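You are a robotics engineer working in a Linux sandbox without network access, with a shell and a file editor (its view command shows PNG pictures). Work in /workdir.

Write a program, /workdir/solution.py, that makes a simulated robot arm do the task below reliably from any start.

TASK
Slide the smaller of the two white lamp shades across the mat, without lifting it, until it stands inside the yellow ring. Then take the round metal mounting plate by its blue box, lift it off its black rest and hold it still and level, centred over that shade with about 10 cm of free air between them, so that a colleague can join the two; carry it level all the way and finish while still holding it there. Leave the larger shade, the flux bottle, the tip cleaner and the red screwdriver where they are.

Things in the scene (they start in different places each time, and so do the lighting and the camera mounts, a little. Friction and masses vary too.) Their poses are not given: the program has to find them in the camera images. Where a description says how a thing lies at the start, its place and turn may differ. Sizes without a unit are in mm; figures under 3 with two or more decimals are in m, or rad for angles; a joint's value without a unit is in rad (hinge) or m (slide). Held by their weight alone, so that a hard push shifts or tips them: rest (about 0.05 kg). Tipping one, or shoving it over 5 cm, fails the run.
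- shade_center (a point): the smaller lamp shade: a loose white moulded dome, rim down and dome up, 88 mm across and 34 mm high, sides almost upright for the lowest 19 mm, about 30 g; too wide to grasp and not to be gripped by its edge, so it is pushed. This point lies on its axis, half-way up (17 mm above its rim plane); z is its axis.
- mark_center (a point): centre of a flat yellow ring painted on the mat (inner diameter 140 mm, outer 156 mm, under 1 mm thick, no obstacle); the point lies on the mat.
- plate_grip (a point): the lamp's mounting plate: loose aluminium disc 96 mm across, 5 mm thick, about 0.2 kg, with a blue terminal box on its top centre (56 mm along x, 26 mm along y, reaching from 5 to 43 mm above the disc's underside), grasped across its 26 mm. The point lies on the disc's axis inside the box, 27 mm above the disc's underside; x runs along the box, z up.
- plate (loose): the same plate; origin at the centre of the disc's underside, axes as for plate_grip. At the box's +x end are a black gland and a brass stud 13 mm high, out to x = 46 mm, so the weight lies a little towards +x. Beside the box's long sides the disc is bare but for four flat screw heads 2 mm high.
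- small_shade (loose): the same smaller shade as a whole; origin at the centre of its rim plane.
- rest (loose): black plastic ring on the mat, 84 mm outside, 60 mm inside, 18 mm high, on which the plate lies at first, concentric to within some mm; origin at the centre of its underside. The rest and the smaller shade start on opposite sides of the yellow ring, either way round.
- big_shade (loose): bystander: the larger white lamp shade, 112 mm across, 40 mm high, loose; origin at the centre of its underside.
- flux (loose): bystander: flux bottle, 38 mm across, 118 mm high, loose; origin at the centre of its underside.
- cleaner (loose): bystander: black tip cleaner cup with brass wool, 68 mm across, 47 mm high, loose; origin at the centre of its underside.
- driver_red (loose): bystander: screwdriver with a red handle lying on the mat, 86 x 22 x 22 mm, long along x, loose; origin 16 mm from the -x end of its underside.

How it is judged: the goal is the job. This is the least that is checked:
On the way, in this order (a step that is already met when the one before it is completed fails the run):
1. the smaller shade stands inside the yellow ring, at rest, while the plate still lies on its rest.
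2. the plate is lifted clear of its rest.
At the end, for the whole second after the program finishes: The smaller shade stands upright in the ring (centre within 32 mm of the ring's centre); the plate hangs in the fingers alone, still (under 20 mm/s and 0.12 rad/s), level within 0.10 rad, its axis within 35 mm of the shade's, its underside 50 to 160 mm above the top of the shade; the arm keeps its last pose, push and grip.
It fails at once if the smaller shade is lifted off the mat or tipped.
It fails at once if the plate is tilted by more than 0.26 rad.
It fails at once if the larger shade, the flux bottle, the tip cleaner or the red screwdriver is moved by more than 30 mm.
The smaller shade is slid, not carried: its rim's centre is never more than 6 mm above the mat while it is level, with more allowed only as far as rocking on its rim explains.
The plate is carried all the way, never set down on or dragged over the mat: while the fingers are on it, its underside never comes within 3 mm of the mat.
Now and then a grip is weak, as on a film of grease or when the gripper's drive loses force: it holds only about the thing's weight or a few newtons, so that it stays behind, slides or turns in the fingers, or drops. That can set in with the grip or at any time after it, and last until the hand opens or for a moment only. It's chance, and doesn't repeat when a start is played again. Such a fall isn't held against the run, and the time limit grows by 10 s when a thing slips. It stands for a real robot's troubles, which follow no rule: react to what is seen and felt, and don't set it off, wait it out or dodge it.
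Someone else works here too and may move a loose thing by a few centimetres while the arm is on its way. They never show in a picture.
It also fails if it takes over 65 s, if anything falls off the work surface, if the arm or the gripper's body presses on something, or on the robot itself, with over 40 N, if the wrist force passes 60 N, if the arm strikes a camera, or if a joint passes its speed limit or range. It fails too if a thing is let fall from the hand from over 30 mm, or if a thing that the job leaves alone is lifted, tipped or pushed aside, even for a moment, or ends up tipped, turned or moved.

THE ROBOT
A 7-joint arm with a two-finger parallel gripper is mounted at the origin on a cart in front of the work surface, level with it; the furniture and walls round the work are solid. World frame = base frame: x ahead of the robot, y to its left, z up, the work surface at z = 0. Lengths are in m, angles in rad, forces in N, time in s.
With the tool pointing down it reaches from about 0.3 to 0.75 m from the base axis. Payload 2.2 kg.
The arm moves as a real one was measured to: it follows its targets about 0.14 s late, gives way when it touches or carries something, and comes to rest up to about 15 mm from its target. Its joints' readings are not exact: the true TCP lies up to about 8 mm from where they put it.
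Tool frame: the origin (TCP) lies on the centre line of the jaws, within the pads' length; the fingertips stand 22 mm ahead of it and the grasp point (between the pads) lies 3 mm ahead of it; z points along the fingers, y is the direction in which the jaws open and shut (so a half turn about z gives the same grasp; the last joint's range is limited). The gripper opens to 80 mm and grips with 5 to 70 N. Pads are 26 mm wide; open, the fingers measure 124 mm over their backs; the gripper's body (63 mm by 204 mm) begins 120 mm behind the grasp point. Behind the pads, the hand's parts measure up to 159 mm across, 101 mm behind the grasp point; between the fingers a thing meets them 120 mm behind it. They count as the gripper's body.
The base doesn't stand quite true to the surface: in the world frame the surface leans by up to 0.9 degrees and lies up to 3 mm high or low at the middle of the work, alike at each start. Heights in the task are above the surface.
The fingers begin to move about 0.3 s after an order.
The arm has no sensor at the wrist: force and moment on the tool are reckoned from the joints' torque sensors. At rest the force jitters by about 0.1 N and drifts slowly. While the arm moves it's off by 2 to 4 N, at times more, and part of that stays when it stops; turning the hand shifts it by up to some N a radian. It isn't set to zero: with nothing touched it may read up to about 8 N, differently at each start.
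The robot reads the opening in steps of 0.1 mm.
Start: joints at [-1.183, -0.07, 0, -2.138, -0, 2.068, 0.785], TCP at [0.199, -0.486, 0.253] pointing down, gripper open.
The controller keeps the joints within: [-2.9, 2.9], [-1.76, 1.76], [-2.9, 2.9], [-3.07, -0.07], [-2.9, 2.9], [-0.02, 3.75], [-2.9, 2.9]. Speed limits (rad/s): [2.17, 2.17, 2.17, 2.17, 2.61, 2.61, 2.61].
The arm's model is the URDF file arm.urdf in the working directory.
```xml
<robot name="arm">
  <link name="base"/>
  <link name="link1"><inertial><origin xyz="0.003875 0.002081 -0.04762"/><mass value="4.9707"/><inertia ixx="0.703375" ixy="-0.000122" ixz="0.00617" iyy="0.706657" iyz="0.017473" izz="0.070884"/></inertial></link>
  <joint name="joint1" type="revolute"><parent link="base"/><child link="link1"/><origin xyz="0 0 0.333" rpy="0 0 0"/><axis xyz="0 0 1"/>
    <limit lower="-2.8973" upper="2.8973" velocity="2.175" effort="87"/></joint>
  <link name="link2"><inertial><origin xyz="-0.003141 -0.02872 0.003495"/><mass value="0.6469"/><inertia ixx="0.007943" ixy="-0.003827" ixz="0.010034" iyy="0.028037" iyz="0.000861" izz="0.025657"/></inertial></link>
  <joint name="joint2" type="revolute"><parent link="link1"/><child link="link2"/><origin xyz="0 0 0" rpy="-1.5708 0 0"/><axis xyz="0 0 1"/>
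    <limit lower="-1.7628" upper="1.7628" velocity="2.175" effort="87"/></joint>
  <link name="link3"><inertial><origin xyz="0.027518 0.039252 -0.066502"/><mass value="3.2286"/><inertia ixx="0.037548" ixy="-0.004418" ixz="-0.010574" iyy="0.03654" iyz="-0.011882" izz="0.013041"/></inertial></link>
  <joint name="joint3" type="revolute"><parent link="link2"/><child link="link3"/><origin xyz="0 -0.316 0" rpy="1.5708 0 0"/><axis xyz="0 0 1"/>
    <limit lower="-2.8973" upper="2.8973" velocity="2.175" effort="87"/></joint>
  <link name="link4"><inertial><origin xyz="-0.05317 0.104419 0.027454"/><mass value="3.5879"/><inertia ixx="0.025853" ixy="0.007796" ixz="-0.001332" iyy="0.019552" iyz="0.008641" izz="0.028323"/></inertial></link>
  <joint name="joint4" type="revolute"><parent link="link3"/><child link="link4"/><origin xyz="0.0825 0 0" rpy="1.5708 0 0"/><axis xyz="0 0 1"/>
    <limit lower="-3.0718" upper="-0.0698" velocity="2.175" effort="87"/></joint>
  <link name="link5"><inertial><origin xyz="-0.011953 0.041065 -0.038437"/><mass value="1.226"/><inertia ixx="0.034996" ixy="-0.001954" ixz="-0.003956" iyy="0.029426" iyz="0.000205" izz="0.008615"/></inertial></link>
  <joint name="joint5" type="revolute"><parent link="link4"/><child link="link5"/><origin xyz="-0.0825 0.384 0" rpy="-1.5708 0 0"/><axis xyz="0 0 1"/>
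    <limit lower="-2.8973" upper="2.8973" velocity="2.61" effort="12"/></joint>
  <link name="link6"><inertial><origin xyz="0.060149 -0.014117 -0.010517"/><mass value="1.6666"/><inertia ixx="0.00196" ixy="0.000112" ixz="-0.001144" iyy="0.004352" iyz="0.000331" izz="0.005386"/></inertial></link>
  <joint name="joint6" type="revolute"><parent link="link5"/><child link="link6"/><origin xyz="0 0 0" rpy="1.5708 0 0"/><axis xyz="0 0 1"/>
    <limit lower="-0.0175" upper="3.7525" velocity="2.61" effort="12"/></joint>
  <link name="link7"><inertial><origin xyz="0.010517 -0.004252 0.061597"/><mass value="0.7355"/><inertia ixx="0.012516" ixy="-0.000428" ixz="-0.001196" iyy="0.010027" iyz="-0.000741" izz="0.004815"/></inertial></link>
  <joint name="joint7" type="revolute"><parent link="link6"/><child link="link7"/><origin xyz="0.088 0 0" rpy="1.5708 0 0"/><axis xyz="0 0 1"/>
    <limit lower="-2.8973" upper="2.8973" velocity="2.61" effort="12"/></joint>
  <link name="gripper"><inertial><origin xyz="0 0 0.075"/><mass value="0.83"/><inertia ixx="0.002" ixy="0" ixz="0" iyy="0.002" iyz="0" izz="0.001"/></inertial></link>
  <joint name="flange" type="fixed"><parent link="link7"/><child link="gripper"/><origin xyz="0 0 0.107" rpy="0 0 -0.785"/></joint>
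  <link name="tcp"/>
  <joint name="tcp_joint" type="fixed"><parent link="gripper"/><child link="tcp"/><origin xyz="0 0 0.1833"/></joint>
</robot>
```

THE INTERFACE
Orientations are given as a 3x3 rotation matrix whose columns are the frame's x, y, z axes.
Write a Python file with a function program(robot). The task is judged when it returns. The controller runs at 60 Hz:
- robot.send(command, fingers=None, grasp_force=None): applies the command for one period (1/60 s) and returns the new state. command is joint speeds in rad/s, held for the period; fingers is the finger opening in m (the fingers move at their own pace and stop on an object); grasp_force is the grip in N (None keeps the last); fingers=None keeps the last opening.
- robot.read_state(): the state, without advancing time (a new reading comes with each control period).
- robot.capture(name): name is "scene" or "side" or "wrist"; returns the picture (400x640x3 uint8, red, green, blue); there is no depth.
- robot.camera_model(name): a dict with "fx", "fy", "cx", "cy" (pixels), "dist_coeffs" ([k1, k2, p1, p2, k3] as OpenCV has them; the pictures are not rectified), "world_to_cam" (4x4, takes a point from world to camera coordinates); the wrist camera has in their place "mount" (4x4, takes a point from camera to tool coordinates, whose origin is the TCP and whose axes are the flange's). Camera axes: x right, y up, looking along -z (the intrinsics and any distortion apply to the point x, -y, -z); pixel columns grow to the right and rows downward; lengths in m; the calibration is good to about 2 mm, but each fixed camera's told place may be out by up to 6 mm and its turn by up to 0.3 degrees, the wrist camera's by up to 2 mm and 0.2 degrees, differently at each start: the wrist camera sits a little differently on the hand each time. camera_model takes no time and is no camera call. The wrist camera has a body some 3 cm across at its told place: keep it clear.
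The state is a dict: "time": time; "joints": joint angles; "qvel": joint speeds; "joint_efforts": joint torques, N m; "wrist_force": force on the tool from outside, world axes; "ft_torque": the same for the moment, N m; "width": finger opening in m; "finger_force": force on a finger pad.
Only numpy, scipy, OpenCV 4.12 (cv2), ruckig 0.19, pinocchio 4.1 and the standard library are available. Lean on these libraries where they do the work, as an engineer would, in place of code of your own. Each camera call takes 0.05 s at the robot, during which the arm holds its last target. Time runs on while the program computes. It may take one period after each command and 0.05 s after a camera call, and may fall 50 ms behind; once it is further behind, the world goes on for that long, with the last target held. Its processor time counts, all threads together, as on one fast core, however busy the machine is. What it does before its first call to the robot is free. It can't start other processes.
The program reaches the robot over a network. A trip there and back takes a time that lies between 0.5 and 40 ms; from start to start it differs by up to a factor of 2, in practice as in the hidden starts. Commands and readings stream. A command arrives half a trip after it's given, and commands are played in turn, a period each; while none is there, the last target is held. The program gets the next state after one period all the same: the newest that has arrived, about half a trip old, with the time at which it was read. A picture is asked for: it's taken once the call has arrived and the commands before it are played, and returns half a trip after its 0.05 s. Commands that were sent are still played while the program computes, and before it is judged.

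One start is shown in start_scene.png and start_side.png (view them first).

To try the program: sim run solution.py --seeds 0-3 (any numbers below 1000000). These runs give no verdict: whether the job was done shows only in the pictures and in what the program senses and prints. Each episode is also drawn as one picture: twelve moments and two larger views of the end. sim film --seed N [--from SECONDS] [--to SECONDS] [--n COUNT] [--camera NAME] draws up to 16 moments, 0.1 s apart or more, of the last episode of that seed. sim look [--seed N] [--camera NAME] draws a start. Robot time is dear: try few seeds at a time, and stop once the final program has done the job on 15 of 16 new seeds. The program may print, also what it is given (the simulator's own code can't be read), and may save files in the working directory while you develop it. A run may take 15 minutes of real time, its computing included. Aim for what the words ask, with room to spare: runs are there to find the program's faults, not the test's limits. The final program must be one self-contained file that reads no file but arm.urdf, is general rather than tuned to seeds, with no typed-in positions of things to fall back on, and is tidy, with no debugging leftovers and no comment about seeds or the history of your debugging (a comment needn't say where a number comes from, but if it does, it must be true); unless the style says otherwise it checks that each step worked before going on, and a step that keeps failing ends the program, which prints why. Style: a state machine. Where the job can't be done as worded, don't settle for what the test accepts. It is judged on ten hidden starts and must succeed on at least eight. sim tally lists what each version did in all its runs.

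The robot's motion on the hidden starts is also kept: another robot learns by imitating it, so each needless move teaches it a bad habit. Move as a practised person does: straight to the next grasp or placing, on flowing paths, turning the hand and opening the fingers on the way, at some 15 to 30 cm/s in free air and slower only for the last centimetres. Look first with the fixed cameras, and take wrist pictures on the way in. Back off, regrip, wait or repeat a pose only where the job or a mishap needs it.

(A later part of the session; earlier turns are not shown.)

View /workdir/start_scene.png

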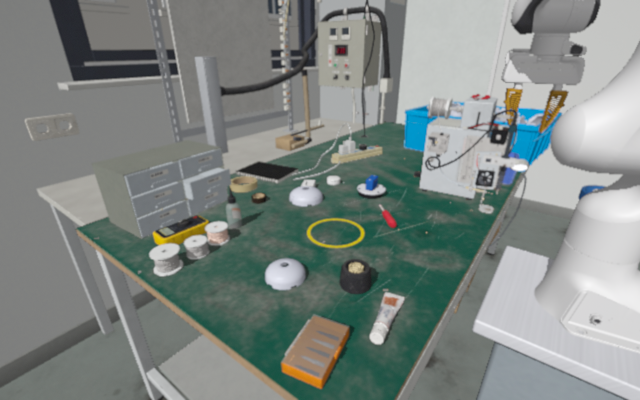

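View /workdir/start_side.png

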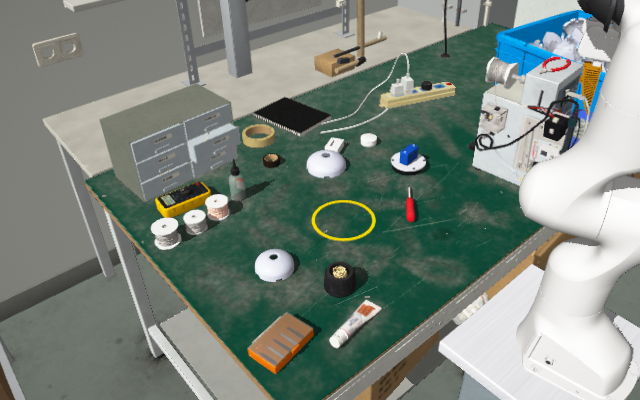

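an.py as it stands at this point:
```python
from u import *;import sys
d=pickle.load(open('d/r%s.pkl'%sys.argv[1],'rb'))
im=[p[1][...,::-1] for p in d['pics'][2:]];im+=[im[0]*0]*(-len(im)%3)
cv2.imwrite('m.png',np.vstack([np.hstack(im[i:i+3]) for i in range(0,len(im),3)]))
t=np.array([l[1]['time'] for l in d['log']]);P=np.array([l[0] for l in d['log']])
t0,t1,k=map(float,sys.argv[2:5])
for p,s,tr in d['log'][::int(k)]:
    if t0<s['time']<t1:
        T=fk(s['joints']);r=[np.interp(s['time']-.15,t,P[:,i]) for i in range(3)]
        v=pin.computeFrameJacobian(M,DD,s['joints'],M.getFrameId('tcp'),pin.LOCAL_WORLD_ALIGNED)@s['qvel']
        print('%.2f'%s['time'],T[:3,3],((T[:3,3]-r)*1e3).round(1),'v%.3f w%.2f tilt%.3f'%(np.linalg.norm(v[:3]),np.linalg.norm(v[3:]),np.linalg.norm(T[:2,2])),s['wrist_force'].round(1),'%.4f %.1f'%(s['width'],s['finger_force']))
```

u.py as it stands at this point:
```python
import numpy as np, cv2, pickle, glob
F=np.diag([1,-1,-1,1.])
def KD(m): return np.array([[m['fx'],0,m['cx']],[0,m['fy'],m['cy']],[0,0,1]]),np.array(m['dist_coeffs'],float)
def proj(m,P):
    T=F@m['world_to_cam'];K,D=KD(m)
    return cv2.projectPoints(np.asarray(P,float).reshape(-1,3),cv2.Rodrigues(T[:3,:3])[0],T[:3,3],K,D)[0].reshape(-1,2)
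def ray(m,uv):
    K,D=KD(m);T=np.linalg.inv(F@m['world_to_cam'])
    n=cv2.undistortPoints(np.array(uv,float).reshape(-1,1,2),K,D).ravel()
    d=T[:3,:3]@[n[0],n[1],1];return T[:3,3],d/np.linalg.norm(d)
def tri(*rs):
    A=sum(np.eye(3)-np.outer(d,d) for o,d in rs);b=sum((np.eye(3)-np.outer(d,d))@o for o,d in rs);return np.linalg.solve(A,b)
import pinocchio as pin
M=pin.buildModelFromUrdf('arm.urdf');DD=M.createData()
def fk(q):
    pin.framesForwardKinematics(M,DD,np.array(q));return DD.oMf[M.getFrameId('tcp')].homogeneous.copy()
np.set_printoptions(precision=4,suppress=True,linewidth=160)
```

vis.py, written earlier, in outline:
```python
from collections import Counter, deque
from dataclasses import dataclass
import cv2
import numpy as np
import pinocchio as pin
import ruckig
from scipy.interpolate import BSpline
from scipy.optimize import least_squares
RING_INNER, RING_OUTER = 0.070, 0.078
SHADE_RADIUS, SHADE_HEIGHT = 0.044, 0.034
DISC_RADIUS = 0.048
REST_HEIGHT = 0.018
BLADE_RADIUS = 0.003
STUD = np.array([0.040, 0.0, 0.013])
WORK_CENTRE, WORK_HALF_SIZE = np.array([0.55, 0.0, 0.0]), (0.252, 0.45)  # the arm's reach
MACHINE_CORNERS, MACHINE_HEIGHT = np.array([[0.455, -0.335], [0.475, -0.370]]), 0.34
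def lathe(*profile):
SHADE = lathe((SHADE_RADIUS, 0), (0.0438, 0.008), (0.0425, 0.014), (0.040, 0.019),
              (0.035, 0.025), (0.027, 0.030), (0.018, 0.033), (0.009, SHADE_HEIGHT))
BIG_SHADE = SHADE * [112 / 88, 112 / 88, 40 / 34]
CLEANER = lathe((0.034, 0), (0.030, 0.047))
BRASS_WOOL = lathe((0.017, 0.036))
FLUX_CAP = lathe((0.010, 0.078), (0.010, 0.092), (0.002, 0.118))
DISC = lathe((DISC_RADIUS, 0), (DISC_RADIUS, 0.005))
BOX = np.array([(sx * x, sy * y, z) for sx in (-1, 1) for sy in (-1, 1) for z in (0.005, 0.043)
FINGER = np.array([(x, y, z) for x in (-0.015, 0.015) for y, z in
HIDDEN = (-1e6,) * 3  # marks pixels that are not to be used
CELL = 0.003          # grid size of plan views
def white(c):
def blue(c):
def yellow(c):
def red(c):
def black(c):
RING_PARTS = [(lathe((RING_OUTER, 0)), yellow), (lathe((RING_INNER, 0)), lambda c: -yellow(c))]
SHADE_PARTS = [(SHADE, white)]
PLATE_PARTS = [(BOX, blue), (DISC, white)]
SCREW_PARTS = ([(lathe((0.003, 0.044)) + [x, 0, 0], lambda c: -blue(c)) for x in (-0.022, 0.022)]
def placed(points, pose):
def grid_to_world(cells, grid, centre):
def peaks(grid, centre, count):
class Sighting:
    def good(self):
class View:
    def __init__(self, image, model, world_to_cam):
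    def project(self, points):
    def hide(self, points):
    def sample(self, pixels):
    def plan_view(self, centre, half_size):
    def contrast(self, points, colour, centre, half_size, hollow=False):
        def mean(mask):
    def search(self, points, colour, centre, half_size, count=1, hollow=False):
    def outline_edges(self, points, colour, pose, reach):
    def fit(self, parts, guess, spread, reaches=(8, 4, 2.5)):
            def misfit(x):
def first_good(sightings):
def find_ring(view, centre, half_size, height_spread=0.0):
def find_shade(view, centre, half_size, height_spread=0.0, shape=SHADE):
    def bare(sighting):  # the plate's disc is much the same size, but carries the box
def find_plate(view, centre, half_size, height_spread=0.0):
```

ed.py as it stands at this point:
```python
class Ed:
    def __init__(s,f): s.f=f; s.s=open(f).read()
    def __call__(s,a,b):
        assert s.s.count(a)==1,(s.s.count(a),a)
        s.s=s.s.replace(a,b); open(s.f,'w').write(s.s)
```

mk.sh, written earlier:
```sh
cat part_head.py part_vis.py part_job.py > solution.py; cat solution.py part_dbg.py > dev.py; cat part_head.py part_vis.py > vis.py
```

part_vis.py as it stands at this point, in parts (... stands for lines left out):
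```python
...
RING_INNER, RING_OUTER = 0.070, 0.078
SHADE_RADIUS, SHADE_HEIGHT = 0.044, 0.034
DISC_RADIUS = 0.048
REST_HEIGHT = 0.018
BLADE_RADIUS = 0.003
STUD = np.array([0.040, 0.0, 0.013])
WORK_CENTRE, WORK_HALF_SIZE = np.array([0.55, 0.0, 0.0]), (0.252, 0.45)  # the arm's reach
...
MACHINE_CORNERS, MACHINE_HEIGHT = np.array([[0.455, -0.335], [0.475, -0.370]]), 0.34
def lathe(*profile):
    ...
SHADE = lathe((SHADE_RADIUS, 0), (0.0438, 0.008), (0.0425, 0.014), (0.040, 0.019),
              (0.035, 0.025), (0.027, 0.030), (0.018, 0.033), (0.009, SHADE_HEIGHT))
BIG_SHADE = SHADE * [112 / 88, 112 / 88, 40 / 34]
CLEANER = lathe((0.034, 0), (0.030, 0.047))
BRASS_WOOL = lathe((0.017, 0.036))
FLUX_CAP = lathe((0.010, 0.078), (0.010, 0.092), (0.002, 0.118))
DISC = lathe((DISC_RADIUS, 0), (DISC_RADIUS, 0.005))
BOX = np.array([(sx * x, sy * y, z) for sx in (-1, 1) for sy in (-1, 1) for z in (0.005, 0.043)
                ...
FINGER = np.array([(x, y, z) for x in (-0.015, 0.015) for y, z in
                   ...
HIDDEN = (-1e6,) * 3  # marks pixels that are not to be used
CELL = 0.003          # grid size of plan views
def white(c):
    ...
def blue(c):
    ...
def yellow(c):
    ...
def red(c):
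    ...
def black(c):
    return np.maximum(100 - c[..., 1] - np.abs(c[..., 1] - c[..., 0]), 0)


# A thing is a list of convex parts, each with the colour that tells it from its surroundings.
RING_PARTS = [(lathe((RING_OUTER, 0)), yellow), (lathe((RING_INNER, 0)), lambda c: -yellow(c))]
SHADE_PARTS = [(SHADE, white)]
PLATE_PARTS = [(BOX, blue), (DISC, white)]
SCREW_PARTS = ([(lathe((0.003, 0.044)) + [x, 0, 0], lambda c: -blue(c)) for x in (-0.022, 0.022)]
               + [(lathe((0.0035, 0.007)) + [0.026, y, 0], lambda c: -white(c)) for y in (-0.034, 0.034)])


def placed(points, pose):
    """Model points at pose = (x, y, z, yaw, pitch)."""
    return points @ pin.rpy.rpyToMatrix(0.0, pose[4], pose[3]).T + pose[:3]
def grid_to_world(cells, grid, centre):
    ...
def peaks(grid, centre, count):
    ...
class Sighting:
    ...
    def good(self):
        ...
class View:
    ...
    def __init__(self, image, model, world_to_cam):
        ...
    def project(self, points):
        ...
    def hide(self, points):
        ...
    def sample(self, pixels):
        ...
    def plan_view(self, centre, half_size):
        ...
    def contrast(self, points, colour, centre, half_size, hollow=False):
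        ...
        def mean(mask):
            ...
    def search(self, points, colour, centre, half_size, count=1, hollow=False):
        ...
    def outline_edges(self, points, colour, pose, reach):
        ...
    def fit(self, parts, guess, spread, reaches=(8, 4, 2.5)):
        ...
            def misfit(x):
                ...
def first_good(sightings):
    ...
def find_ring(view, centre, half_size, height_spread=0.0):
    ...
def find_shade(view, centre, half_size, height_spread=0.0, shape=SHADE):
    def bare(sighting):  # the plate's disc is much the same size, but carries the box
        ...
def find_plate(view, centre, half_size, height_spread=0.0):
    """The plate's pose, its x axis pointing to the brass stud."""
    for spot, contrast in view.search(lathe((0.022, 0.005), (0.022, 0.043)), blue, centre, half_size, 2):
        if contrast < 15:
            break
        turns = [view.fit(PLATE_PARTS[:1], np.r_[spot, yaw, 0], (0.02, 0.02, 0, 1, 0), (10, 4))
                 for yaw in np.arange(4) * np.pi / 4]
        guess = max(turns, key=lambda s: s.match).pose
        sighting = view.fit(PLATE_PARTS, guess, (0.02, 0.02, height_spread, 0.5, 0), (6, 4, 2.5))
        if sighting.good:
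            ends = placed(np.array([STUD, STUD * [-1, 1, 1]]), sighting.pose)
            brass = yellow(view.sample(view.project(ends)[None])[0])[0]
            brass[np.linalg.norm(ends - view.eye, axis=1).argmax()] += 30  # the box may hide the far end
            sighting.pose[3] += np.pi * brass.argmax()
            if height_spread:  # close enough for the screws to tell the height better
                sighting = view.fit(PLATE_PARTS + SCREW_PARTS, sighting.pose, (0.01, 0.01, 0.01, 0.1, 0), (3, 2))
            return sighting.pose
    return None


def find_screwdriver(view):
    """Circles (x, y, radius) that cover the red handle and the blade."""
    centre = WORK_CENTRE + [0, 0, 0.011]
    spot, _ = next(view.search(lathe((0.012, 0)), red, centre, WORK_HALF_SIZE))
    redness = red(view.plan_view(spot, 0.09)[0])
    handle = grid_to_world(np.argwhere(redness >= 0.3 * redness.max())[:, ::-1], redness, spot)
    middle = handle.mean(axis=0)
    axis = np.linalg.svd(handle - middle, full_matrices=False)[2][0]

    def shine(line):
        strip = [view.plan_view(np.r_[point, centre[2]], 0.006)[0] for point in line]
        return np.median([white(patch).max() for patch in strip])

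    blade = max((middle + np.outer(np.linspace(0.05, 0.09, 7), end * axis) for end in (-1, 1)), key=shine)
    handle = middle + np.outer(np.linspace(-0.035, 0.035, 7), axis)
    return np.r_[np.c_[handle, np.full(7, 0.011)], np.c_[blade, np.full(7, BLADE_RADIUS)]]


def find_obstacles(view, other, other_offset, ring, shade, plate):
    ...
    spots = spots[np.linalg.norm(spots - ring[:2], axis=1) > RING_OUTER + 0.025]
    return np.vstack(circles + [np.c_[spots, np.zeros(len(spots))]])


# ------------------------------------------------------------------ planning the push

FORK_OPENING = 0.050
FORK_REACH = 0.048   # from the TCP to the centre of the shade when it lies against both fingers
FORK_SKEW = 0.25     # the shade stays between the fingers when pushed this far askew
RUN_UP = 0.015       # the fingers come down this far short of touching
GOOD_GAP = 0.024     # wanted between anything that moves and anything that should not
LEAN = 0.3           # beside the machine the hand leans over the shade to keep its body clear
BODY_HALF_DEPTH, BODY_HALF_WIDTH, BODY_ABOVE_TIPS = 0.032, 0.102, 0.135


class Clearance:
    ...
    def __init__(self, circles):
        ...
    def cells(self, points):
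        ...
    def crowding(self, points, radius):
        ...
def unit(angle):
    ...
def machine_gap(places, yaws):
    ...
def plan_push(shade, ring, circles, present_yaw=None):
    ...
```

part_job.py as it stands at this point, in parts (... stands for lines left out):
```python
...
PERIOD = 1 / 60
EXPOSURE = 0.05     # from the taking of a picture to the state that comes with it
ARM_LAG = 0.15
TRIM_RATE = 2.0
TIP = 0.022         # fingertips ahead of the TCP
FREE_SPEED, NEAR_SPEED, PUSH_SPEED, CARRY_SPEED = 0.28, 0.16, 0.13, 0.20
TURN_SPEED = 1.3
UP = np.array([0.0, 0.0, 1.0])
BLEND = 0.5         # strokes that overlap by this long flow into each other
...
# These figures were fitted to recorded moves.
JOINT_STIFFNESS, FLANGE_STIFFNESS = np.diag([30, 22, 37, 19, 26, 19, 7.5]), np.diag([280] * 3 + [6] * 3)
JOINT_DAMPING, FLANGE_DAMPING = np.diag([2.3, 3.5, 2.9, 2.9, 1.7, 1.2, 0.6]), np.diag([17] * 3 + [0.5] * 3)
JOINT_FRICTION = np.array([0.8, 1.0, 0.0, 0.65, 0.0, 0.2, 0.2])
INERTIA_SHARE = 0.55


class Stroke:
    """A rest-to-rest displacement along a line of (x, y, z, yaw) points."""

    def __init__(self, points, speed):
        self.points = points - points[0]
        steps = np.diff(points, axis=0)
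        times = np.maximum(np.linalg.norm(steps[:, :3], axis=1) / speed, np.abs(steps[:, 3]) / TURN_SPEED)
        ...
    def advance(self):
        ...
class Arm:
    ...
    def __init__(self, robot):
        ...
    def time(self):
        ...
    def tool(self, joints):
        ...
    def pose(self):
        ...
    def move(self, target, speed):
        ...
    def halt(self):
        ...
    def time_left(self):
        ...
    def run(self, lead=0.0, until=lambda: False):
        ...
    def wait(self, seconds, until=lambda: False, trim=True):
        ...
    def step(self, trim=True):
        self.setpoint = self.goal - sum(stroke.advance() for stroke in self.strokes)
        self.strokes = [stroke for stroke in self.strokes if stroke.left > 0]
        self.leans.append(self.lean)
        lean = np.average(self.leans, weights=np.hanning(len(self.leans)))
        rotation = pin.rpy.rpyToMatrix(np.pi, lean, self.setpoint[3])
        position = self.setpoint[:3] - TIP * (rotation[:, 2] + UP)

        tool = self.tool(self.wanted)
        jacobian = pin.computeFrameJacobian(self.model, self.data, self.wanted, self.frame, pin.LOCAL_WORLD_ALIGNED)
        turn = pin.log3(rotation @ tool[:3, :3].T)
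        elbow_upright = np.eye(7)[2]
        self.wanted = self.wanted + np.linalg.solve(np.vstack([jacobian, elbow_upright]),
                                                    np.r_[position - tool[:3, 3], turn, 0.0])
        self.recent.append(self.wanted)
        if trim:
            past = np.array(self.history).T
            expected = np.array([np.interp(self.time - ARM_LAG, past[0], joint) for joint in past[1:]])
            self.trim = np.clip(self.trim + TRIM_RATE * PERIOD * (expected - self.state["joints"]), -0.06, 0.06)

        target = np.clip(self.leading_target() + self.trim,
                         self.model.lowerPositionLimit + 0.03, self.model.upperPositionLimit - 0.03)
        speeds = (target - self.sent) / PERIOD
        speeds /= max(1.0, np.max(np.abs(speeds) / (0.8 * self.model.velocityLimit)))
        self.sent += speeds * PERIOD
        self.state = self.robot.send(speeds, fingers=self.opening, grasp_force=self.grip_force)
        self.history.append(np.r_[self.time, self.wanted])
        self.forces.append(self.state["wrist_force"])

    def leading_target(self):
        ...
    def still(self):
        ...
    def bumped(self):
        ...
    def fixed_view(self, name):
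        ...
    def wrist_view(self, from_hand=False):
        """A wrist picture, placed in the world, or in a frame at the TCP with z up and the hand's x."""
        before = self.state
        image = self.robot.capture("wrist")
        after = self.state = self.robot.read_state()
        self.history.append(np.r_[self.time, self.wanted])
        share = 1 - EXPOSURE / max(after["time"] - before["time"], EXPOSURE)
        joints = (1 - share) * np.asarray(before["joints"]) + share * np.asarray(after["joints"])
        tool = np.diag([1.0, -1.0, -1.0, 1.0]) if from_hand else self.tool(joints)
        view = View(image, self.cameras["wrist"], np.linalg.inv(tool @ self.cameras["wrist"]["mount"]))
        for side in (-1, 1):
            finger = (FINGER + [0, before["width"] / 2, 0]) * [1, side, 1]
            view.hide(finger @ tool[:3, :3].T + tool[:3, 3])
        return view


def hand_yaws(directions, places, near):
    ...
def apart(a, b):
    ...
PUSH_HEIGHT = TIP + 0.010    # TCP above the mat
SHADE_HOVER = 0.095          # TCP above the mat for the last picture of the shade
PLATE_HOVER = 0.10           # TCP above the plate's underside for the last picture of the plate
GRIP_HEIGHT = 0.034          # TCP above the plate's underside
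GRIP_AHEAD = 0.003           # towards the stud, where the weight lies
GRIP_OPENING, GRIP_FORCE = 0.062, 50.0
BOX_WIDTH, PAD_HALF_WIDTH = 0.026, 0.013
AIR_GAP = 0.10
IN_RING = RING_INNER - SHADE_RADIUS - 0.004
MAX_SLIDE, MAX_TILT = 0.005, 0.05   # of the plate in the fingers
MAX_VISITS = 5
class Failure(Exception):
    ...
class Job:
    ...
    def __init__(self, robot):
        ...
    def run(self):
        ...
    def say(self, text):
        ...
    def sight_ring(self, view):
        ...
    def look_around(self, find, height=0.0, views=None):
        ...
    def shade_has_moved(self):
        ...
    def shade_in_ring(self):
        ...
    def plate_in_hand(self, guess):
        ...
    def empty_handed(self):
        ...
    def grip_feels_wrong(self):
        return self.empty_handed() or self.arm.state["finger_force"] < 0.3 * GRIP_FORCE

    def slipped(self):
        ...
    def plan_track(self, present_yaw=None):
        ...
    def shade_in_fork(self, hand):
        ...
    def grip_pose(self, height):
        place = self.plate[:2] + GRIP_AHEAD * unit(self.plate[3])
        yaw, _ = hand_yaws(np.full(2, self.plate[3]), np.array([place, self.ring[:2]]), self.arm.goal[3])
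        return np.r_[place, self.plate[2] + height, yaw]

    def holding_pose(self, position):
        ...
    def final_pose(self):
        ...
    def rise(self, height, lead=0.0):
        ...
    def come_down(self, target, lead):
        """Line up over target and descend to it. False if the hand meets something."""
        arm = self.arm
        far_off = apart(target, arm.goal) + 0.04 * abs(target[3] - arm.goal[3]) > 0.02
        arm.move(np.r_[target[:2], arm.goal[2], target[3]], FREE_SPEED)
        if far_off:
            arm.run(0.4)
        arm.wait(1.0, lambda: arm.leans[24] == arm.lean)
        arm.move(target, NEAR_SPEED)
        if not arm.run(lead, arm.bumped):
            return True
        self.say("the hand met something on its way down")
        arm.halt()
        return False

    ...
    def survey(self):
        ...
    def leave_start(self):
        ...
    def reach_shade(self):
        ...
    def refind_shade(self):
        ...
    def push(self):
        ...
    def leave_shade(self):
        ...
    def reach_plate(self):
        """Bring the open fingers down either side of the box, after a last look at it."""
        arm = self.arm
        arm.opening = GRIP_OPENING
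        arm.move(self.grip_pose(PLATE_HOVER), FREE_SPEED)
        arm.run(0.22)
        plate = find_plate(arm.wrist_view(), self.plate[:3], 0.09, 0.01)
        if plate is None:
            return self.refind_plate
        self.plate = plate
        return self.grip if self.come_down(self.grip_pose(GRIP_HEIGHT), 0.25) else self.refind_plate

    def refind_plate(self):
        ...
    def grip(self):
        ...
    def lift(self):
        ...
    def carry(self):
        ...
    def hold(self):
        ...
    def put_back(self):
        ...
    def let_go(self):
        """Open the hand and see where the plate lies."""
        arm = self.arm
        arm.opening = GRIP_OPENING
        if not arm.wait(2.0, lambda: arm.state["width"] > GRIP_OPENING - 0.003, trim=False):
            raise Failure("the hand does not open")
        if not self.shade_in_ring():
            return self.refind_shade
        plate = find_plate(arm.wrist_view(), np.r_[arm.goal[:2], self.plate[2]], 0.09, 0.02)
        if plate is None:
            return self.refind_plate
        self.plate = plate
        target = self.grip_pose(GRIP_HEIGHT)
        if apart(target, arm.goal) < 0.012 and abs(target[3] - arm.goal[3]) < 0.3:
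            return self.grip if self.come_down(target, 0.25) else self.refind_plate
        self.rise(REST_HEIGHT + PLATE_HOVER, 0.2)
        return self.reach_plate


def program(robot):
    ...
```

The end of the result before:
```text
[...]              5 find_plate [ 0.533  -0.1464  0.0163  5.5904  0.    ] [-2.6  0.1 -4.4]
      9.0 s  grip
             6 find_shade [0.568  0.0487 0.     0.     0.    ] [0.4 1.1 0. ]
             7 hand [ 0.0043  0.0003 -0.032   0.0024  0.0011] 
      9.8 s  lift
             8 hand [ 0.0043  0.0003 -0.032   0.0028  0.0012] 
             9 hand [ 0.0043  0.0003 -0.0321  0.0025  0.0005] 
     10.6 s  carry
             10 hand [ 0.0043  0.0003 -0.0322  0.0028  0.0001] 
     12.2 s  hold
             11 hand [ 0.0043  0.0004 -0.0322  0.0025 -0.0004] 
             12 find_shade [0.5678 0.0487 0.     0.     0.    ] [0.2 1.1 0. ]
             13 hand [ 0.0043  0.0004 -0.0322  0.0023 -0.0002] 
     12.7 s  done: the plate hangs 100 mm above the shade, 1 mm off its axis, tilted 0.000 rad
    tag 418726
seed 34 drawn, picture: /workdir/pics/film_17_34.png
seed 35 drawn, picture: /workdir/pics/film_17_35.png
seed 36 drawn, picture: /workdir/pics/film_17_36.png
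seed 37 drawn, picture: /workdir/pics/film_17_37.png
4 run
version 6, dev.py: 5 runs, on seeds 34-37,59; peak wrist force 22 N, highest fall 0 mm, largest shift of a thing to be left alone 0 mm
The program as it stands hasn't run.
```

```bash
cd /workdir; python3 an.py 406912 10.8 12.4 3; python3 an.py 422994 11.3 12.3 5; python3 -c "
from u import *
g=lambda t,i:pickle.load(open(f'd/r{t}.pkl','rb'))['pics'][i][1][...,::-1]
cv2.imwrite('m2.png',np.hstack([g(422994,i) for i in(6,7,8)]))"
```

View /workdir/m2.png

```text
10.81 [0.4681 0.1069 0.0523] [-0.  -0.6 -0.8] v0.001 w0.01 tilt0.002 [-4.  -5.6 -2.2] 0.0331 0.0
10.86 [0.4681 0.107  0.0523] [-0.1 -0.5 -0.8] v0.006 w0.03 tilt0.002 [-3.9 -5.2 -2.9] 0.0281 0.4
10.91 [0.4681 0.107  0.0523] [-0.  -0.4 -0.7] v0.002 w0.01 tilt0.002 [-3.5 -5.2 -2.8] 0.0239 50.0
11.02 [0.4681 0.107  0.0523] [-0.  -0.4 -0.7] v0.001 w0.00 tilt0.002 [-4.1 -5.2 -2.4] 0.0239 50.0
11.07 [0.4681 0.107  0.0523] [-0.  -0.4 -0.7] v0.001 w0.00 tilt0.002 [-4.  -5.2 -2.4] 0.0239 50.0
11.12 [0.4681 0.107  0.0523] [-0.  -0.4 -0.7] v0.000 w0.00 tilt0.002 [-4.  -5.2 -2.5] 0.0249 19.2
11.22 [0.4683 0.1071 0.0526] [ 0.2 -0.4 -1.1] v0.008 w0.01 tilt0.001 [-4.6 -5.2 -3.3] 0.0253 13.4
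11.28 [0.4685 0.1072 0.053 ] [ 0.4 -0.3 -2. ] v0.008 w0.01 tilt0.001 [-4.1 -4.3 -3.3] 0.0253 13.4
11.32 [0.4685 0.1072 0.0531] [ 0.4 -0.3 -2.9] v0.001 w0.00 tilt0.001 [-4.2 -4.4 -2.5] 0.0253 13.4
11.38 [0.4685 0.1072 0.0531] [ 0.4 -0.3 -2.9] v0.001 w0.00 tilt0.001 [-4.2 -4.4 -2.5] 0.0253 13.4
11.43 [0.4685 0.1072 0.0531] [ 0.4 -0.3 -2.8] v0.001 w0.00 tilt0.001 [-4.2 -4.5 -2.4] 0.0253 13.4
11.47 [0.4685 0.1072 0.0531] [ 0.3 -0.2 -2.3] v0.001 w0.00 tilt0.001 [-4.2 -4.5 -2.5] 0.0253 13.4
11.53 [0.4685 0.1072 0.0531] [ 0.2 -0.2 -1.4] v0.001 w0.00 tilt0.001 [-4.2 -4.5 -2.5] 0.0253 13.4
11.57 [0.4685 0.1072 0.0531] [ 0.  -0.2 -0.4] v0.000 w0.00 tilt0.001 [-4.3 -4.5 -2.4] 0.0253 13.4
11.62 [0.4685 0.1072 0.0531] [-0.1 -0.1  0.4] v0.000 w0.00 tilt0.001 [-4.1 -4.6 -2.4] 0.0253 13.4
11.68 [0.4685 0.1072 0.0531] [-0.2 -0.1  0.9] v0.000 w0.00 tilt0.001 [-4.2 -4.5 -2.5] 0.0253 13.4
11.72 [0.4685 0.1072 0.0531] [-0.2 -0.1  1. ] v0.000 w0.01 tilt0.001 [-4.1 -4.4 -2.4] 0.0253 13.4
11.78 [0.4685 0.1072 0.0531] [-0.2 -0.1  1. ] v0.001 w0.00 tilt0.001 [-4.1 -4.4 -2.4] 0.0253 13.4
11.82 [0.4685 0.1072 0.0531] [-0.2 -0.1  1. ] v0.001 w0.00 tilt0.001 [-4.2 -4.3 -2.4] 0.0253 13.4
11.88 [0.4685 0.1072 0.0531] [-0.2 -0.1  1. ] v0.001 w0.00 tilt0.001 [-4.2 -4.2 -2.3] 0.0253 13.4
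11.93 [0.4685 0.1072 0.0531] [-0.2 -0.1  1. ] v0.001 w0.01 tilt0.001 [-4.5 -4.4 -2.1] 0.0260 0.7
11.97 [0.4685 0.1072 0.0531] [-0.2 -0.1  1. ] v0.000 w0.00 tilt0.001 [-4.1 -4.3 -1.8] 0.0293 0.0
12.03 [0.4685 0.1072 0.0531] [-0.2 -0.1  1. ] v0.000 w0.00 tilt0.001 [-4.2 -4.2 -1.5] 0.0338 0.0
12.07 [0.4685 0.1072 0.0531] [-0.2 -0.1  1. ] v0.001 w0.00 tilt0.001 [-4.3 -4.2 -1.6] 0.0385 0.0
12.12 [0.4685 0.1072 0.0531] [-0.2 -0.1  1. ] v0.000 w0.00 tilt0.001 [-4.3 -4.2 -1.7] 0.0435 0.0
12.18 [0.4685 0.1072 0.0531] [-0.2 -0.1  1. ] v0.000 w0.00 tilt0.001 [-4.3 -4.3 -1.6] 0.0485 0.0
12.22 [0.4685 0.1072 0.0531] [-0.2 -0.1  1. ] v0.001 w0.00 tilt0.001 [-4.2 -4.2 -1.5] 0.0535 0.0
12.28 [0.4685 0.1072 0.0531] [-0.2 -0.1  1. ] v0.000 w0.00 tilt0.001 [-4.2 -4.3 -1.3] 0.0583 0.0
12.38 [0.4685 0.1072 0.0531] [-0.2 -0.1  1. ] v0.000 w0.00 tilt0.001 [-4.1 -4.3 -1.6] 0.0616 0.0
11.35 [ 0.4843 -0.2728  0.1229] [0.5 0.3 1.3] v0.060 w0.06 tilt0.001 [-2.3  2.7 -0.8] 0.0619 0.0
11.43 [ 0.4842 -0.2728  0.1188] [0.7 0.2 0.6] v0.041 w0.01 tilt0.001 [-2.6  2.6 -0.5] 0.0619 0.0
11.52 [ 0.484  -0.2726  0.1155] [0.6 0.1 0.1] v0.044 w0.02 tilt0.001 [-2.6  2.4  0.3] 0.0619 0.0
11.60 [ 0.4838 -0.2725  0.1109] [ 0.4  0.2 -0.9] v0.069 w0.01 tilt0.002 [-2.4  3.3  0.2] 0.0619 0.0
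11.68 [ 0.4837 -0.2725  0.104 ] [ 0.3  0.2 -0.9] v0.096 w0.01 tilt0.002 [-2.5  2.6  0.3] 0.0619 0.0
11.77 [ 0.4837 -0.2726  0.0951] [ 0.4  0.2 -0.3] v0.115 w0.02 tilt0.001 [-2.9  2.2  1.2] 0.0619 0.0
11.85 [ 0.4863 -0.275   0.0942] [ 2.9 -2.2  9.7] v0.033 w0.11 tilt0.011 [-3.   3.4  9.1] 0.0619 0.0
11.93 [ 0.4873 -0.2757  0.0944] [ 3.9 -2.9 21. ] v0.000 w0.00 tilt0.016 [-2.6  4.4  8.1] 0.0619 0.0
12.02 [ 0.4872 -0.2757  0.0944] [ 3.9 -2.9 20.6] v0.001 w0.00 tilt0.016 [-1.9  4.2  8.3] 0.0619 0.0
12.10 [ 0.4873 -0.2757  0.0945] [ 3.9 -2.9 18. ] v0.001 w0.00 tilt0.016 [-1.1  3.6  4.8] 0.0619 0.0
12.18 [ 0.4867 -0.2754  0.0946] [ 3.3 -2.6 11. ] v0.026 w0.09 tilt0.014 [-0.6  3.8  0.3] 0.0619 0.0
12.27 [ 0.484  -0.2739  0.0954] [ 0.6 -1.1 -0.6] v0.049 w0.13 tilt0.005 [-2.4  3.1 -1.8] 0.0619 0.0
```

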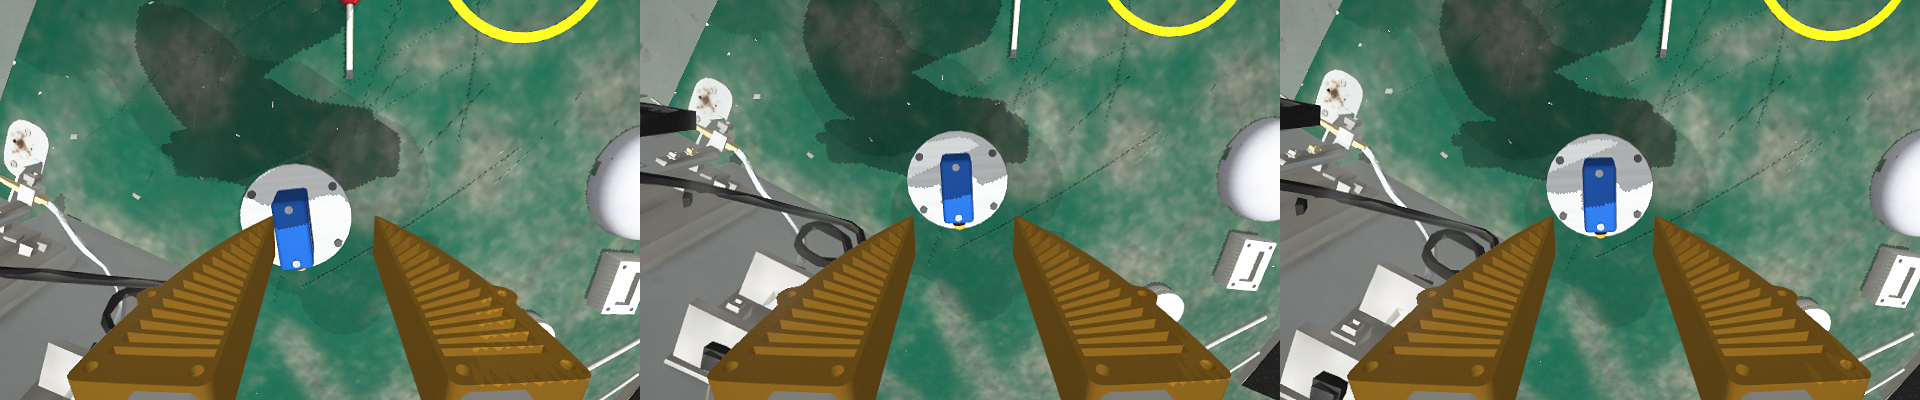

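```bash
cd /workdir; cat > t5.py <<'E'
from u import *;from vis import *;import time
def wv(tag,i):
    d=pickle.load(open(f'd/r{tag}.pkl','rb'));m=d['m']['wrist'];n,im,a,b=d['pics'][i];Tt=fk(a['joints']*.85+.15*b['joints']);v=View(im,m,np.linalg.inv(Tt@m['mount']))
    for e in(-1,1):v.hide(((FINGER+[0,a['width']/2,0])*[1,e,1])@Tt[:3,:3].T+Tt[:3,3])
    return v
if __name__=='__main__':
    f=View.fit
    def g(s,*a):r=f(s,*a);print(np.array(a[1]),r);return r
    View.fit=g
    print(find_plate(wv(422994,6),np.array([.4861,-.2715,.021]),.09,.01))
E
python3 t5.py
```

```text
[ 0.4771 -0.2775  0.021   0.      0.    ] Sighting(pose=array([ 0.4706, -0.2807,  0.021 , -0.1019,  0.    ]), match=np.float64(0.225), visible=np.float64(0.6666666666666666))
[ 0.4771 -0.2775  0.021   0.7854  0.    ] Sighting(pose=array([ 0.4721, -0.285 ,  0.021 ,  0.6552,  0.    ]), match=np.float64(0.5), visible=np.float64(0.4666666666666667))
[ 0.4771 -0.2775  0.021   1.5708  0.    ] Sighting(pose=array([ 0.4786, -0.2827,  0.021 ,  1.8507,  0.    ]), match=np.float64(0.16216216216216217), visible=np.float64(0.6166666666666667))
[ 0.4771 -0.2775  0.021   2.3562  0.    ] Sighting(pose=array([ 0.4806, -0.2709,  0.021 ,  2.2021,  0.    ]), match=np.float64(0.5), visible=np.float64(0.7333333333333333))
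[ 0.4721 -0.285   0.021   0.6552  0.    ] Sighting(pose=array([ 0.4702, -0.2802,  0.0421,  0.694 ,  0.    ]), match=np.float64(0.25), visible=np.float64(0.6333333333333333))
None
```

```bash
cd /workdir; python3 - <<'E'
from ed import Ed
rep=Ed('part_vis.py');s=rep.s
rep(s[s.index("        turns = [view"):s.index("def find_screwdriver")],'''        turns = [view.fit(PLATE_PARTS[:1], np.r_[spot, yaw, 0], (0.02, 0.02, height_spread, 1, 0), (10, 5))
                 for yaw in np.arange(5) * np.pi / 5]
        turns.sort(key=lambda s: -s.match * s.visible)
        pose = first_good(view.fit(PLATE_PARTS, s.pose, (0.02, 0.02, height_spread, 0.5, 0)) for s in turns[:3])
        if pose is not None:
            ends = placed(np.array([STUD, STUD * [-1, 1, 1]]), pose)
            brass = yellow(view.sample(view.project(ends)[None])[0])[0]
            brass[np.linalg.norm(ends - view.eye, axis=1).argmax()] += 30  # the box may hide the far end
            pose[3] += np.pi * brass.argmax()
            if height_spread:  # close enough for the screws to tell the height better
                pose = view.fit(PLATE_PARTS + SCREW_PARTS, pose, (0.01, 0.01, 0.01, 0.1, 0), (3, 2)).pose
            return pose
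    return None


''')
rep('''               + [(lathe((0.0035, 0.007)) + [0.026, y, 0], lambda c: -white(c)) for y in (-0.034, 0.034)])''','''               + [(lathe((0.0035, 0.007)) + [x, y, 0], lambda c: -white(c))
                  for x in (-0.026, 0.026) for y in (-0.034, 0.034)])''')
rep("FORK_REACH = 0.048","FORK_REACH = 0.046")
rep("RUN_UP = 0.015","RUN_UP = 0.017")
rep=Ed('part_job.py')
rep("< 0.3 * GRIP_FORCE","< 0.6 * GRIP_FORCE")
rep('''class Stroke:''','''def tool_frame(pose, lean):
    """The tool frame of a hand pointing down at (x, y, z, yaw), then leant about its fingertips."""
    rotation = pin.rpy.rpyToMatrix(np.pi, lean, pose[3])
    return pin.SE3(rotation, pose[:3] - TIP * (rotation[:, 2] + UP)).homogeneous


class Stroke:''')
rep('''        lean = np.average(self.leans, weights=np.hanning(len(self.leans)))
        rotation = pin.rpy.rpyToMatrix(np.pi, lean, self.setpoint[3])
        position = self.setpoint[:3] - TIP * (rotation[:, 2] + UP)
''','''        aim = tool_frame(self.setpoint, np.average(self.leans, weights=np.hanning(len(self.leans))))
''')
rep("pin.log3(rotation @","pin.log3(aim[:3, :3] @")
rep("np.r_[position - tool[:3, 3]","np.r_[aim[:3, 3] - tool[:3, 3]")
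rep("np.diag([1.0, -1.0, -1.0, 1.0]) if","tool_frame(np.zeros(4), self.lean) if")
rep("or in a frame at the TCP with z up and the hand's x.","or relative to the hand's (x, y, z, yaw).")
rep('''        return np.r_[place, self.plate[2] + height, yaw]
''','''        return np.r_[place, self.plate[2] + height + PAD_HALF_WIDTH * abs(np.sin(self.arm.lean)), yaw]

    def lean_for_grip(self):
        """Lean the hand along the box, no more than it takes to keep its body off the machine."""
        hand = self.grip_pose(GRIP_HEIGHT)
        leans = np.arange(-5, 6) * 0.1
        gaps = machine_gap(hand[:2] + np.outer(BODY_ABOVE_TIPS * np.sin(leans), unit(hand[3])), hand[3])
        self.arm.lean = leans[np.argmax(np.minimum(gaps, 0.008) - 0.001 * np.abs(leans - self.arm.lean))]
''')
rep('''        arm.move(self.grip_pose(PLATE_HOVER)''','''        self.lean_for_grip()
        arm.move(self.grip_pose(PLATE_HOVER)''')
rep('''        self.plate = plate
        return self.grip if''','''        self.plate = plate
        self.lean_for_grip()
        return self.grip if''')
rep("arm.wait(1.0, lambda: arm.leans[24]","arm.wait(1.2, lambda: arm.leans[18]")
E
sh mk.sh; cat > t6.py <<'E'
from t5 import *
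rng=np.random.default_rng(1)
for tag,i,p in((408464,5,[.673,-.2]),(420105,6,[.65,.18]),(442922,6,[.593,-.096]),(410478,6,[.638,-.165]),(422994,6,[.481,-.27]),(418726,5,[.533,-.146]),(421607,6,[.606,.14]),(430814,6,[.582,.378]),(406912,6,[.467,.11]),(406912,10,[.467,.11]),(419387,6,[.487,.124]),(424251,6,[.569,-.237])):
    v=wv(tag,i);t=time.time();R=[find_plate(v,np.r_[p,.022]+rng.uniform(-1,1,3)*[.04,.04,.015],.09,.01) for k in range(20)];t=(time.time()-t)/20;G=np.array([r for r in R if r is not None]);G[:,3]%=2*np.pi
    print(tag,len(G),G.mean(0),np.ptp(G,axis=0),round(t,3))
for tag,p in((408464,[.536,.138]),(420105,[.458,-.229]),(442922,[.672,.24]),(410478,[.574,.198]),(422994,[.54,.228]),(418726,[.556,.13]),(421607,[.516,-.283]),(430814,[.585,-.044]),(406912,[.523,-.24]),(424251,[.458,.258])):
    v=wv(tag,3);R=[find_shade(v,np.r_[p,0]+rng.uniform(-1,1,3)*[.04,.04,.008],.09,.01) for k in range(20)];G=np.array([r for r in R if r is not None]);print(tag,len(G),np.ptp(G,axis=0),v.fit(SHADE_PARTS,G[0],(.02,.02,.01,0,0)))
E
python3 t6.py; sim run dev.py --seeds 36
```

```text
408464 20 [ 0.6712 -0.197   0.0179  5.2034  0.    ] [0.     0.     0.     0.0001 0.    ] 0.044
420105 20 [0.6498 0.181  0.0185 5.9636 0.    ] [0.     0.     0.     0.0001 0.    ] 0.038
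442922 20 [ 0.5933 -0.0952  0.0173  1.3485  0.    ] [0.     0.     0.     0.0001 0.    ] 0.048
410478 20 [ 0.6386 -0.1647  0.019   6.0533  0.    ] [0. 0. 0. 0. 0.] 0.041
422994 20 [ 0.4817 -0.2701  0.0173  5.39    0.    ] [0. 0. 0. 0. 0.] 0.046
418726 19 [ 0.5328 -0.1462  0.017   5.5903  0.    ] [0. 0. 0. 0. 0.] 0.045
421607 20 [0.606  0.1383 0.0172 4.9782 0.    ] [0. 0. 0. 0. 0.] 0.046
430814 20 [0.5821 0.3778 0.0197 1.1004 0.    ] [0. 0. 0. 0. 0.] 0.043
406912 20 [0.4666 0.1101 0.0189 5.2246 0.    ] [0. 0. 0. 0. 0.] 0.046
406912 18 [0.4664 0.11   0.0193 5.2247 0.    ] [0. 0. 0. 0. 0.] 0.053
419387 20 [0.4874 0.1234 0.0171 5.3551 0.    ] [0. 0. 0. 0. 0.] 0.042
424251 20 [ 0.5691 -0.237   0.0195  6.2736  0.    ] [0. 0. 0. 0. 0.] 0.047
408464 20 [0.     0.     0.0001 0.     0.    ] Sighting(pose=array([0.5356, 0.1375, 0.0033, 0.    , 0.    ]), match=np.float64(0.9230769230769231), visible=np.float64(0.65))
420105 20 [0.0001 0.     0.0001 0.     0.    ] Sighting(pose=array([ 0.4588, -0.2294,  0.0014,  0.    ,  0.    ]), match=np.float64(0.95), visible=np.float64(1.0))
442922 20 [0.     0.     0.0001 0.     0.    ] Sighting(pose=array([0.6717, 0.2402, 0.0016, 0.    , 0.    ]), match=np.float64(0.8936170212765957), visible=np.float64(0.7833333333333333))
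410478 20 [0.     0.     0.0001 0.     0.    ] Sighting(pose=array([0.5744, 0.1985, 0.0041, 0.    , 0.    ]), match=np.float64(0.9347826086956522), visible=np.float64(0.7666666666666667))
422994 20 [0.     0.     0.0001 0.     0.    ] Sighting(pose=array([0.5402, 0.2266, 0.0022, 0.    , 0.    ]), match=np.float64(0.9230769230769231), visible=np.float64(0.65))
418726 20 [0.     0.     0.0001 0.     0.    ] Sighting(pose=array([0.5561, 0.1297, 0.001 , 0.    , 0.    ]), match=np.float64(0.8837209302325582), visible=np.float64(0.7166666666666667))
421607 20 [0. 0. 0. 0. 0.] Sighting(pose=array([ 0.5153, -0.2822,  0.0013,  0.    ,  0.    ]), match=np.float64(0.95), visible=np.float64(1.0))
430814 20 [0. 0. 0. 0. 0.] Sighting(pose=array([ 0.585 , -0.0443,  0.0003,  0.    ,  0.    ]), match=np.float64(1.0), visible=np.float64(1.0))
406912 20 [0.     0.     0.0001 0.     0.    ] Sighting(pose=array([ 0.5231, -0.2404,  0.0008,  0.    ,  0.    ]), match=np.float64(1.0), visible=np.float64(1.0))
424251 20 [0.     0.     0.0002 0.     0.    ] Sighting(pose=array([0.4582, 0.2585, 0.0042, 0.    , 0.    ]), match=np.float64(0.8666666666666667), visible=np.float64(0.75))
seed 36: ran (16.23 s, 0.17 s of it while the program computed)
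  peaks (forces smoothed over 0.04 s; joint_speed as a share of its limit): {'wrist_N': 3.29, 'joint_speed': 0.47}
  printed:
      0.0 s  survey
             1 find_shade [0.536  0.2282 0.     0.     0.    ] 
             1 find_plate [ 0.4836 -0.2712  0.018   5.3416  0.    ] 
      0.1 s  leave_start
             2 find_ring [ 0.5154  0.016  -0.0012  0.      0.    ] [-0.8 -6.1 -1.2]
      2.1 s  reach_shade
             3 find_shade [0.5406 0.2276 0.0015 0.     0.    ] [5.5 5.5 2.7]
             3 find_ring [0.521  0.0237 0.0026 0.     0.    ] [5.6 7.7 3.8]
      5.4 s  push
             4 find_shade [0.5394 0.1902 0.0021 0.     0.    ] [ 0.8 -3.6  0.6]
             4 find_ring None 
      7.6 s  leave_shade
             5 find_ring [0.5188 0.0219 0.0029 0.     0.    ] [-2.2 -1.8  0.3]
             5 find_shade [0.5222 0.0228 0.0021 0.     0.    ] [ 1.2 -0.9  0.6]
      8.2 s  the shade is 4 mm from the ring's centre
      8.2 s  reach_plate
             6 find_plate [ 0.4829 -0.2675  0.0176  5.3918  0.    ] [-3.2  3.9 -3.4]
     10.7 s  grip
             7 find_shade [0.5202 0.0234 0.     0.     0.    ] [0.5 0.3 0. ]
             8 hand [ 0.0016 -0.0008 -0.0376 -0.0022  0.0025] 
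     11.5 s  lift
             9 hand [ 0.0018 -0.0008 -0.0375 -0.0007  0.0008] 
             10 hand [ 0.0017 -0.0008 -0.0376 -0.      0.0017] 
     12.3 s  carry
             11 hand [ 0.0017 -0.0009 -0.0376 -0.0016  0.0018] 
     14.3 s  hold
             12 hand [ 0.0019 -0.0008 -0.0374 -0.001   0.0021] 
             13 find_shade [0.5204 0.0233 0.     0.     0.    ] [0.7 0.2 0. ]
             14 hand [ 0.0019 -0.0008 -0.0374 -0.0007  0.0023] 
     14.9 s  done: the plate hangs 101 mm above the shade, 1 mm off its axis, tilted 0.002 rad
    tag 422994
seed 36 drawn, picture: /workdir/pics/film_18_36.png
1 run
```

```bash
cd /workdir; cat > inj.sh <<'E'
# usage: inj.sh seed delay duration opening
cat dev.py > devi.py; cat >> devi.py <<F

_p2=program
def program(robot):
    class R:
        t0=None;over=False;on=False
        def __getattr__(s,n):return getattr(robot,n)
        def fake(s,st):
            if s.t0 and not s.over and st['width']>.02:st=dict(st,finger_force=50.)
            return st
        def read_state(s):return s.fake(robot.read_state())
        def send(s,c,fingers=None,grasp_force=None):
            st=robot.read_state()
            if s.t0 is None and st['finger_force']>40:s.t0=st['time']
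            if s.t0 and fingers>.03:s.over=True
            if s.t0 and not s.over and $2<=st['time']-s.t0<$2+$3:fingers=$4
            return s.fake(robot.send(c,fingers=fingers,grasp_force=grasp_force))
    _p2(R())
F
sim run devi.py --seeds $1 | sed '/survey/,/s  grip/d'
E
sh inj.sh 4 0 9 0.0262; sh inj.sh 5 0.4 9 0.02595; sh inj.sh 6 1.5 9 0.027
```

```text
seed 4: ran (21.05 s, 0.23 s of it while the program computed)
  peaks (forces smoothed over 0.04 s; joint_speed as a share of its limit): {'wrist_N': 3.26, 'joint_speed': 0.29}
  printed:
             7 find_shade [0.5742 0.0395 0.     0.     0.    ] [0.1 0.5 0. ]
             8 hand [-0.0032 -0.0001 -0.0322 -0.0002  0.0081] 
     10.8 s  lift
             9 hand [-0.0028 -0.     -0.0483  0.002   0.0084] 
     11.4 s  the plate has slid 16 mm and is tilted 0.01 rad
     11.4 s  put_back
             10 hand [-0.0029 -0.0002 -0.0582  0.002   0.0088] 
     12.1 s  let_go
             11 find_plate [ 0.5798 -0.2552  0.0165  0.8598  0.    ] [-1.  -2.1  0. ]
     13.3 s  grip
             12 find_shade [0.5742 0.0395 0.     0.     0.    ] [0.1 0.5 0. ]
             13 hand [-0.0022 -0.0001 -0.0328  0.0003  0.0079] 
     14.2 s  lift
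     14.3 s  the grip has given way
     14.3 s  put_back
             14 hand [-0.0022 -0.0001 -0.0328  0.0001  0.0078] 
     14.7 s  let_go
             15 find_plate [ 0.5803 -0.2553  0.0167  0.8616  0.    ] [-0.9 -1.7  0.3]
     15.5 s  grip
             16 find_shade [0.5742 0.0395 0.     0.     0.    ] [0.1 0.5 0. ]
             17 hand [-0.0022 -0.0001 -0.0328  0.0003  0.0077] 
     16.3 s  lift
             18 hand [-0.0022 -0.0001 -0.0328  0.0007  0.0073] 
             19 hand [-0.0022 -0.0001 -0.0328  0.0002  0.0078] 
     17.1 s  carry
             20 hand [-0.0022 -0.0001 -0.0327  0.0001  0.009 ] 
     19.1 s  hold
             21 hand [-0.0022 -0.0001 -0.0328 -0.0003  0.0081] 
             22 find_shade [0.5745 0.0397 0.     0.     0.    ] [0.3 0.7 0. ]
             23 hand [-0.0023 -0.0001 -0.0328 -0.0005  0.009 ] 
     19.7 s  done: the plate hangs 100 mm above the shade, 2 mm off its axis, tilted 0.009 rad
    tag 407900
seed 4 drawn, picture: /workdir/pics/film_19_4.png
1 run
seed 5: ran (19.05 s, 0.23 s of it while the program computed)
  peaks (forces smoothed over 0.04 s; joint_speed as a share of its limit): {'wrist_N': 6.59, 'joint_speed': 0.6}
  printed:
             7 find_shade [0.5665 0.0557 0.     0.     0.    ] [0.5 0.2 0. ]
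             8 hand [-0.0042 -0.0008 -0.0332  0.0026 -0.0037] 
     10.2 s  lift
             9 hand [-0.0042 -0.0008 -0.0332  0.0018 -0.0046] 
             10 hand [-0.0042 -0.0008 -0.0332  0.002  -0.0046] 
     11.0 s  carry
             11 hand None 
     11.7 s  the grip has given way
     11.7 s  put_back
             12 hand None 
     13.4 s  let_go
             13 find_plate [0.5991 0.1786 0.0185 5.7164 0.    ] [-0.7  0.9  0.6]
     14.3 s  grip
             14 find_shade [0.5665 0.0557 0.     0.     0.    ] [0.5 0.2 0. ]
             15 hand [-0.0011 -0.0008 -0.0337 -0.0043 -0.0035] 
     15.1 s  lift
             16 hand [-0.0011 -0.0008 -0.0337 -0.0041 -0.0037] 
             17 hand [-0.0011 -0.0008 -0.0337 -0.0047 -0.0037] 
     15.8 s  carry
             18 hand [-0.0011 -0.0007 -0.0338 -0.0047 -0.0043] 
     17.1 s  hold
             19 hand [-0.0011 -0.0007 -0.0337 -0.0046 -0.0042] 
             20 find_shade [0.5662 0.056  0.     0.     0.    ] [0.2 0.5 0. ]
             21 hand [-0.0011 -0.0007 -0.0337 -0.0046 -0.0041] 
     17.7 s  done: the plate hangs 99 mm above the shade, 1 mm off its axis, tilted 0.004 rad
    tag 433315
seed 5 drawn, picture: /workdir/pics/film_20_5.png
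1 run
seed 6: ran (24.62 s, 0.2 s of it while the program computed)
  peaks (forces smoothed over 0.04 s; joint_speed as a share of its limit): {'wrist_N': 4.07, 'joint_speed': 0.43}
  printed:
             7 find_shade [0.5506 0.0178 0.     0.     0.    ] [0.4 0.1 0. ]
             8 hand [ 0.0052 -0.0006 -0.0329  0.0015  0.004 ] 
     10.2 s  lift
             9 hand [ 0.0052 -0.0006 -0.033   0.001   0.0036] 
             10 hand [ 0.0052 -0.0007 -0.0329  0.0013  0.004 ] 
     10.9 s  carry
             11 hand [ 0.0052 -0.0007 -0.0329  0.0012  0.0039] 
     13.0 s  hold
             12 hand None 
     13.3 s  the grip has given way
     13.3 s  put_back
             13 hand None 
     16.1 s  let_go
             14 find_plate None 
     16.9 s  refind_plate
             15 find_plate None 
             16 find_plate [ 0.5103  0.1504  0.009  -0.6607  0.    ] [-39.7 150.4   0. ]
     18.0 s  reach_plate
             17 find_plate [0.518  0.1411 0.0027 5.6689 0.    ] [  9.5  -5.  -11.1]
     19.8 s  grip
             18 find_shade None 
             19 hand [ 0.0029 -0.0007 -0.0322  0.0015  0.0056] 
     20.6 s  lift
             20 hand [ 0.0029 -0.0007 -0.0322  0.0018  0.0063] 
             21 hand [ 0.0029 -0.0007 -0.0323  0.0018  0.0062] 
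     21.4 s  carry
             22 hand [ 0.0028 -0.0007 -0.0324  0.0014  0.0059] 
     22.7 s  hold
             23 hand [ 0.0029 -0.0007 -0.0323  0.002   0.0047] 
             24 find_shade [0.5506 0.0179 0.     0.     0.    ] [0.4 0.3 0. ]
             25 hand [ 0.0029 -0.0007 -0.0323  0.0019  0.0049] 
     23.2 s  done: the plate hangs 100 mm above the shade, 1 mm off its axis, tilted 0.005 rad
    tag 420323
seed 6 drawn, picture: /workdir/pics/film_21_6.png
1 run
```

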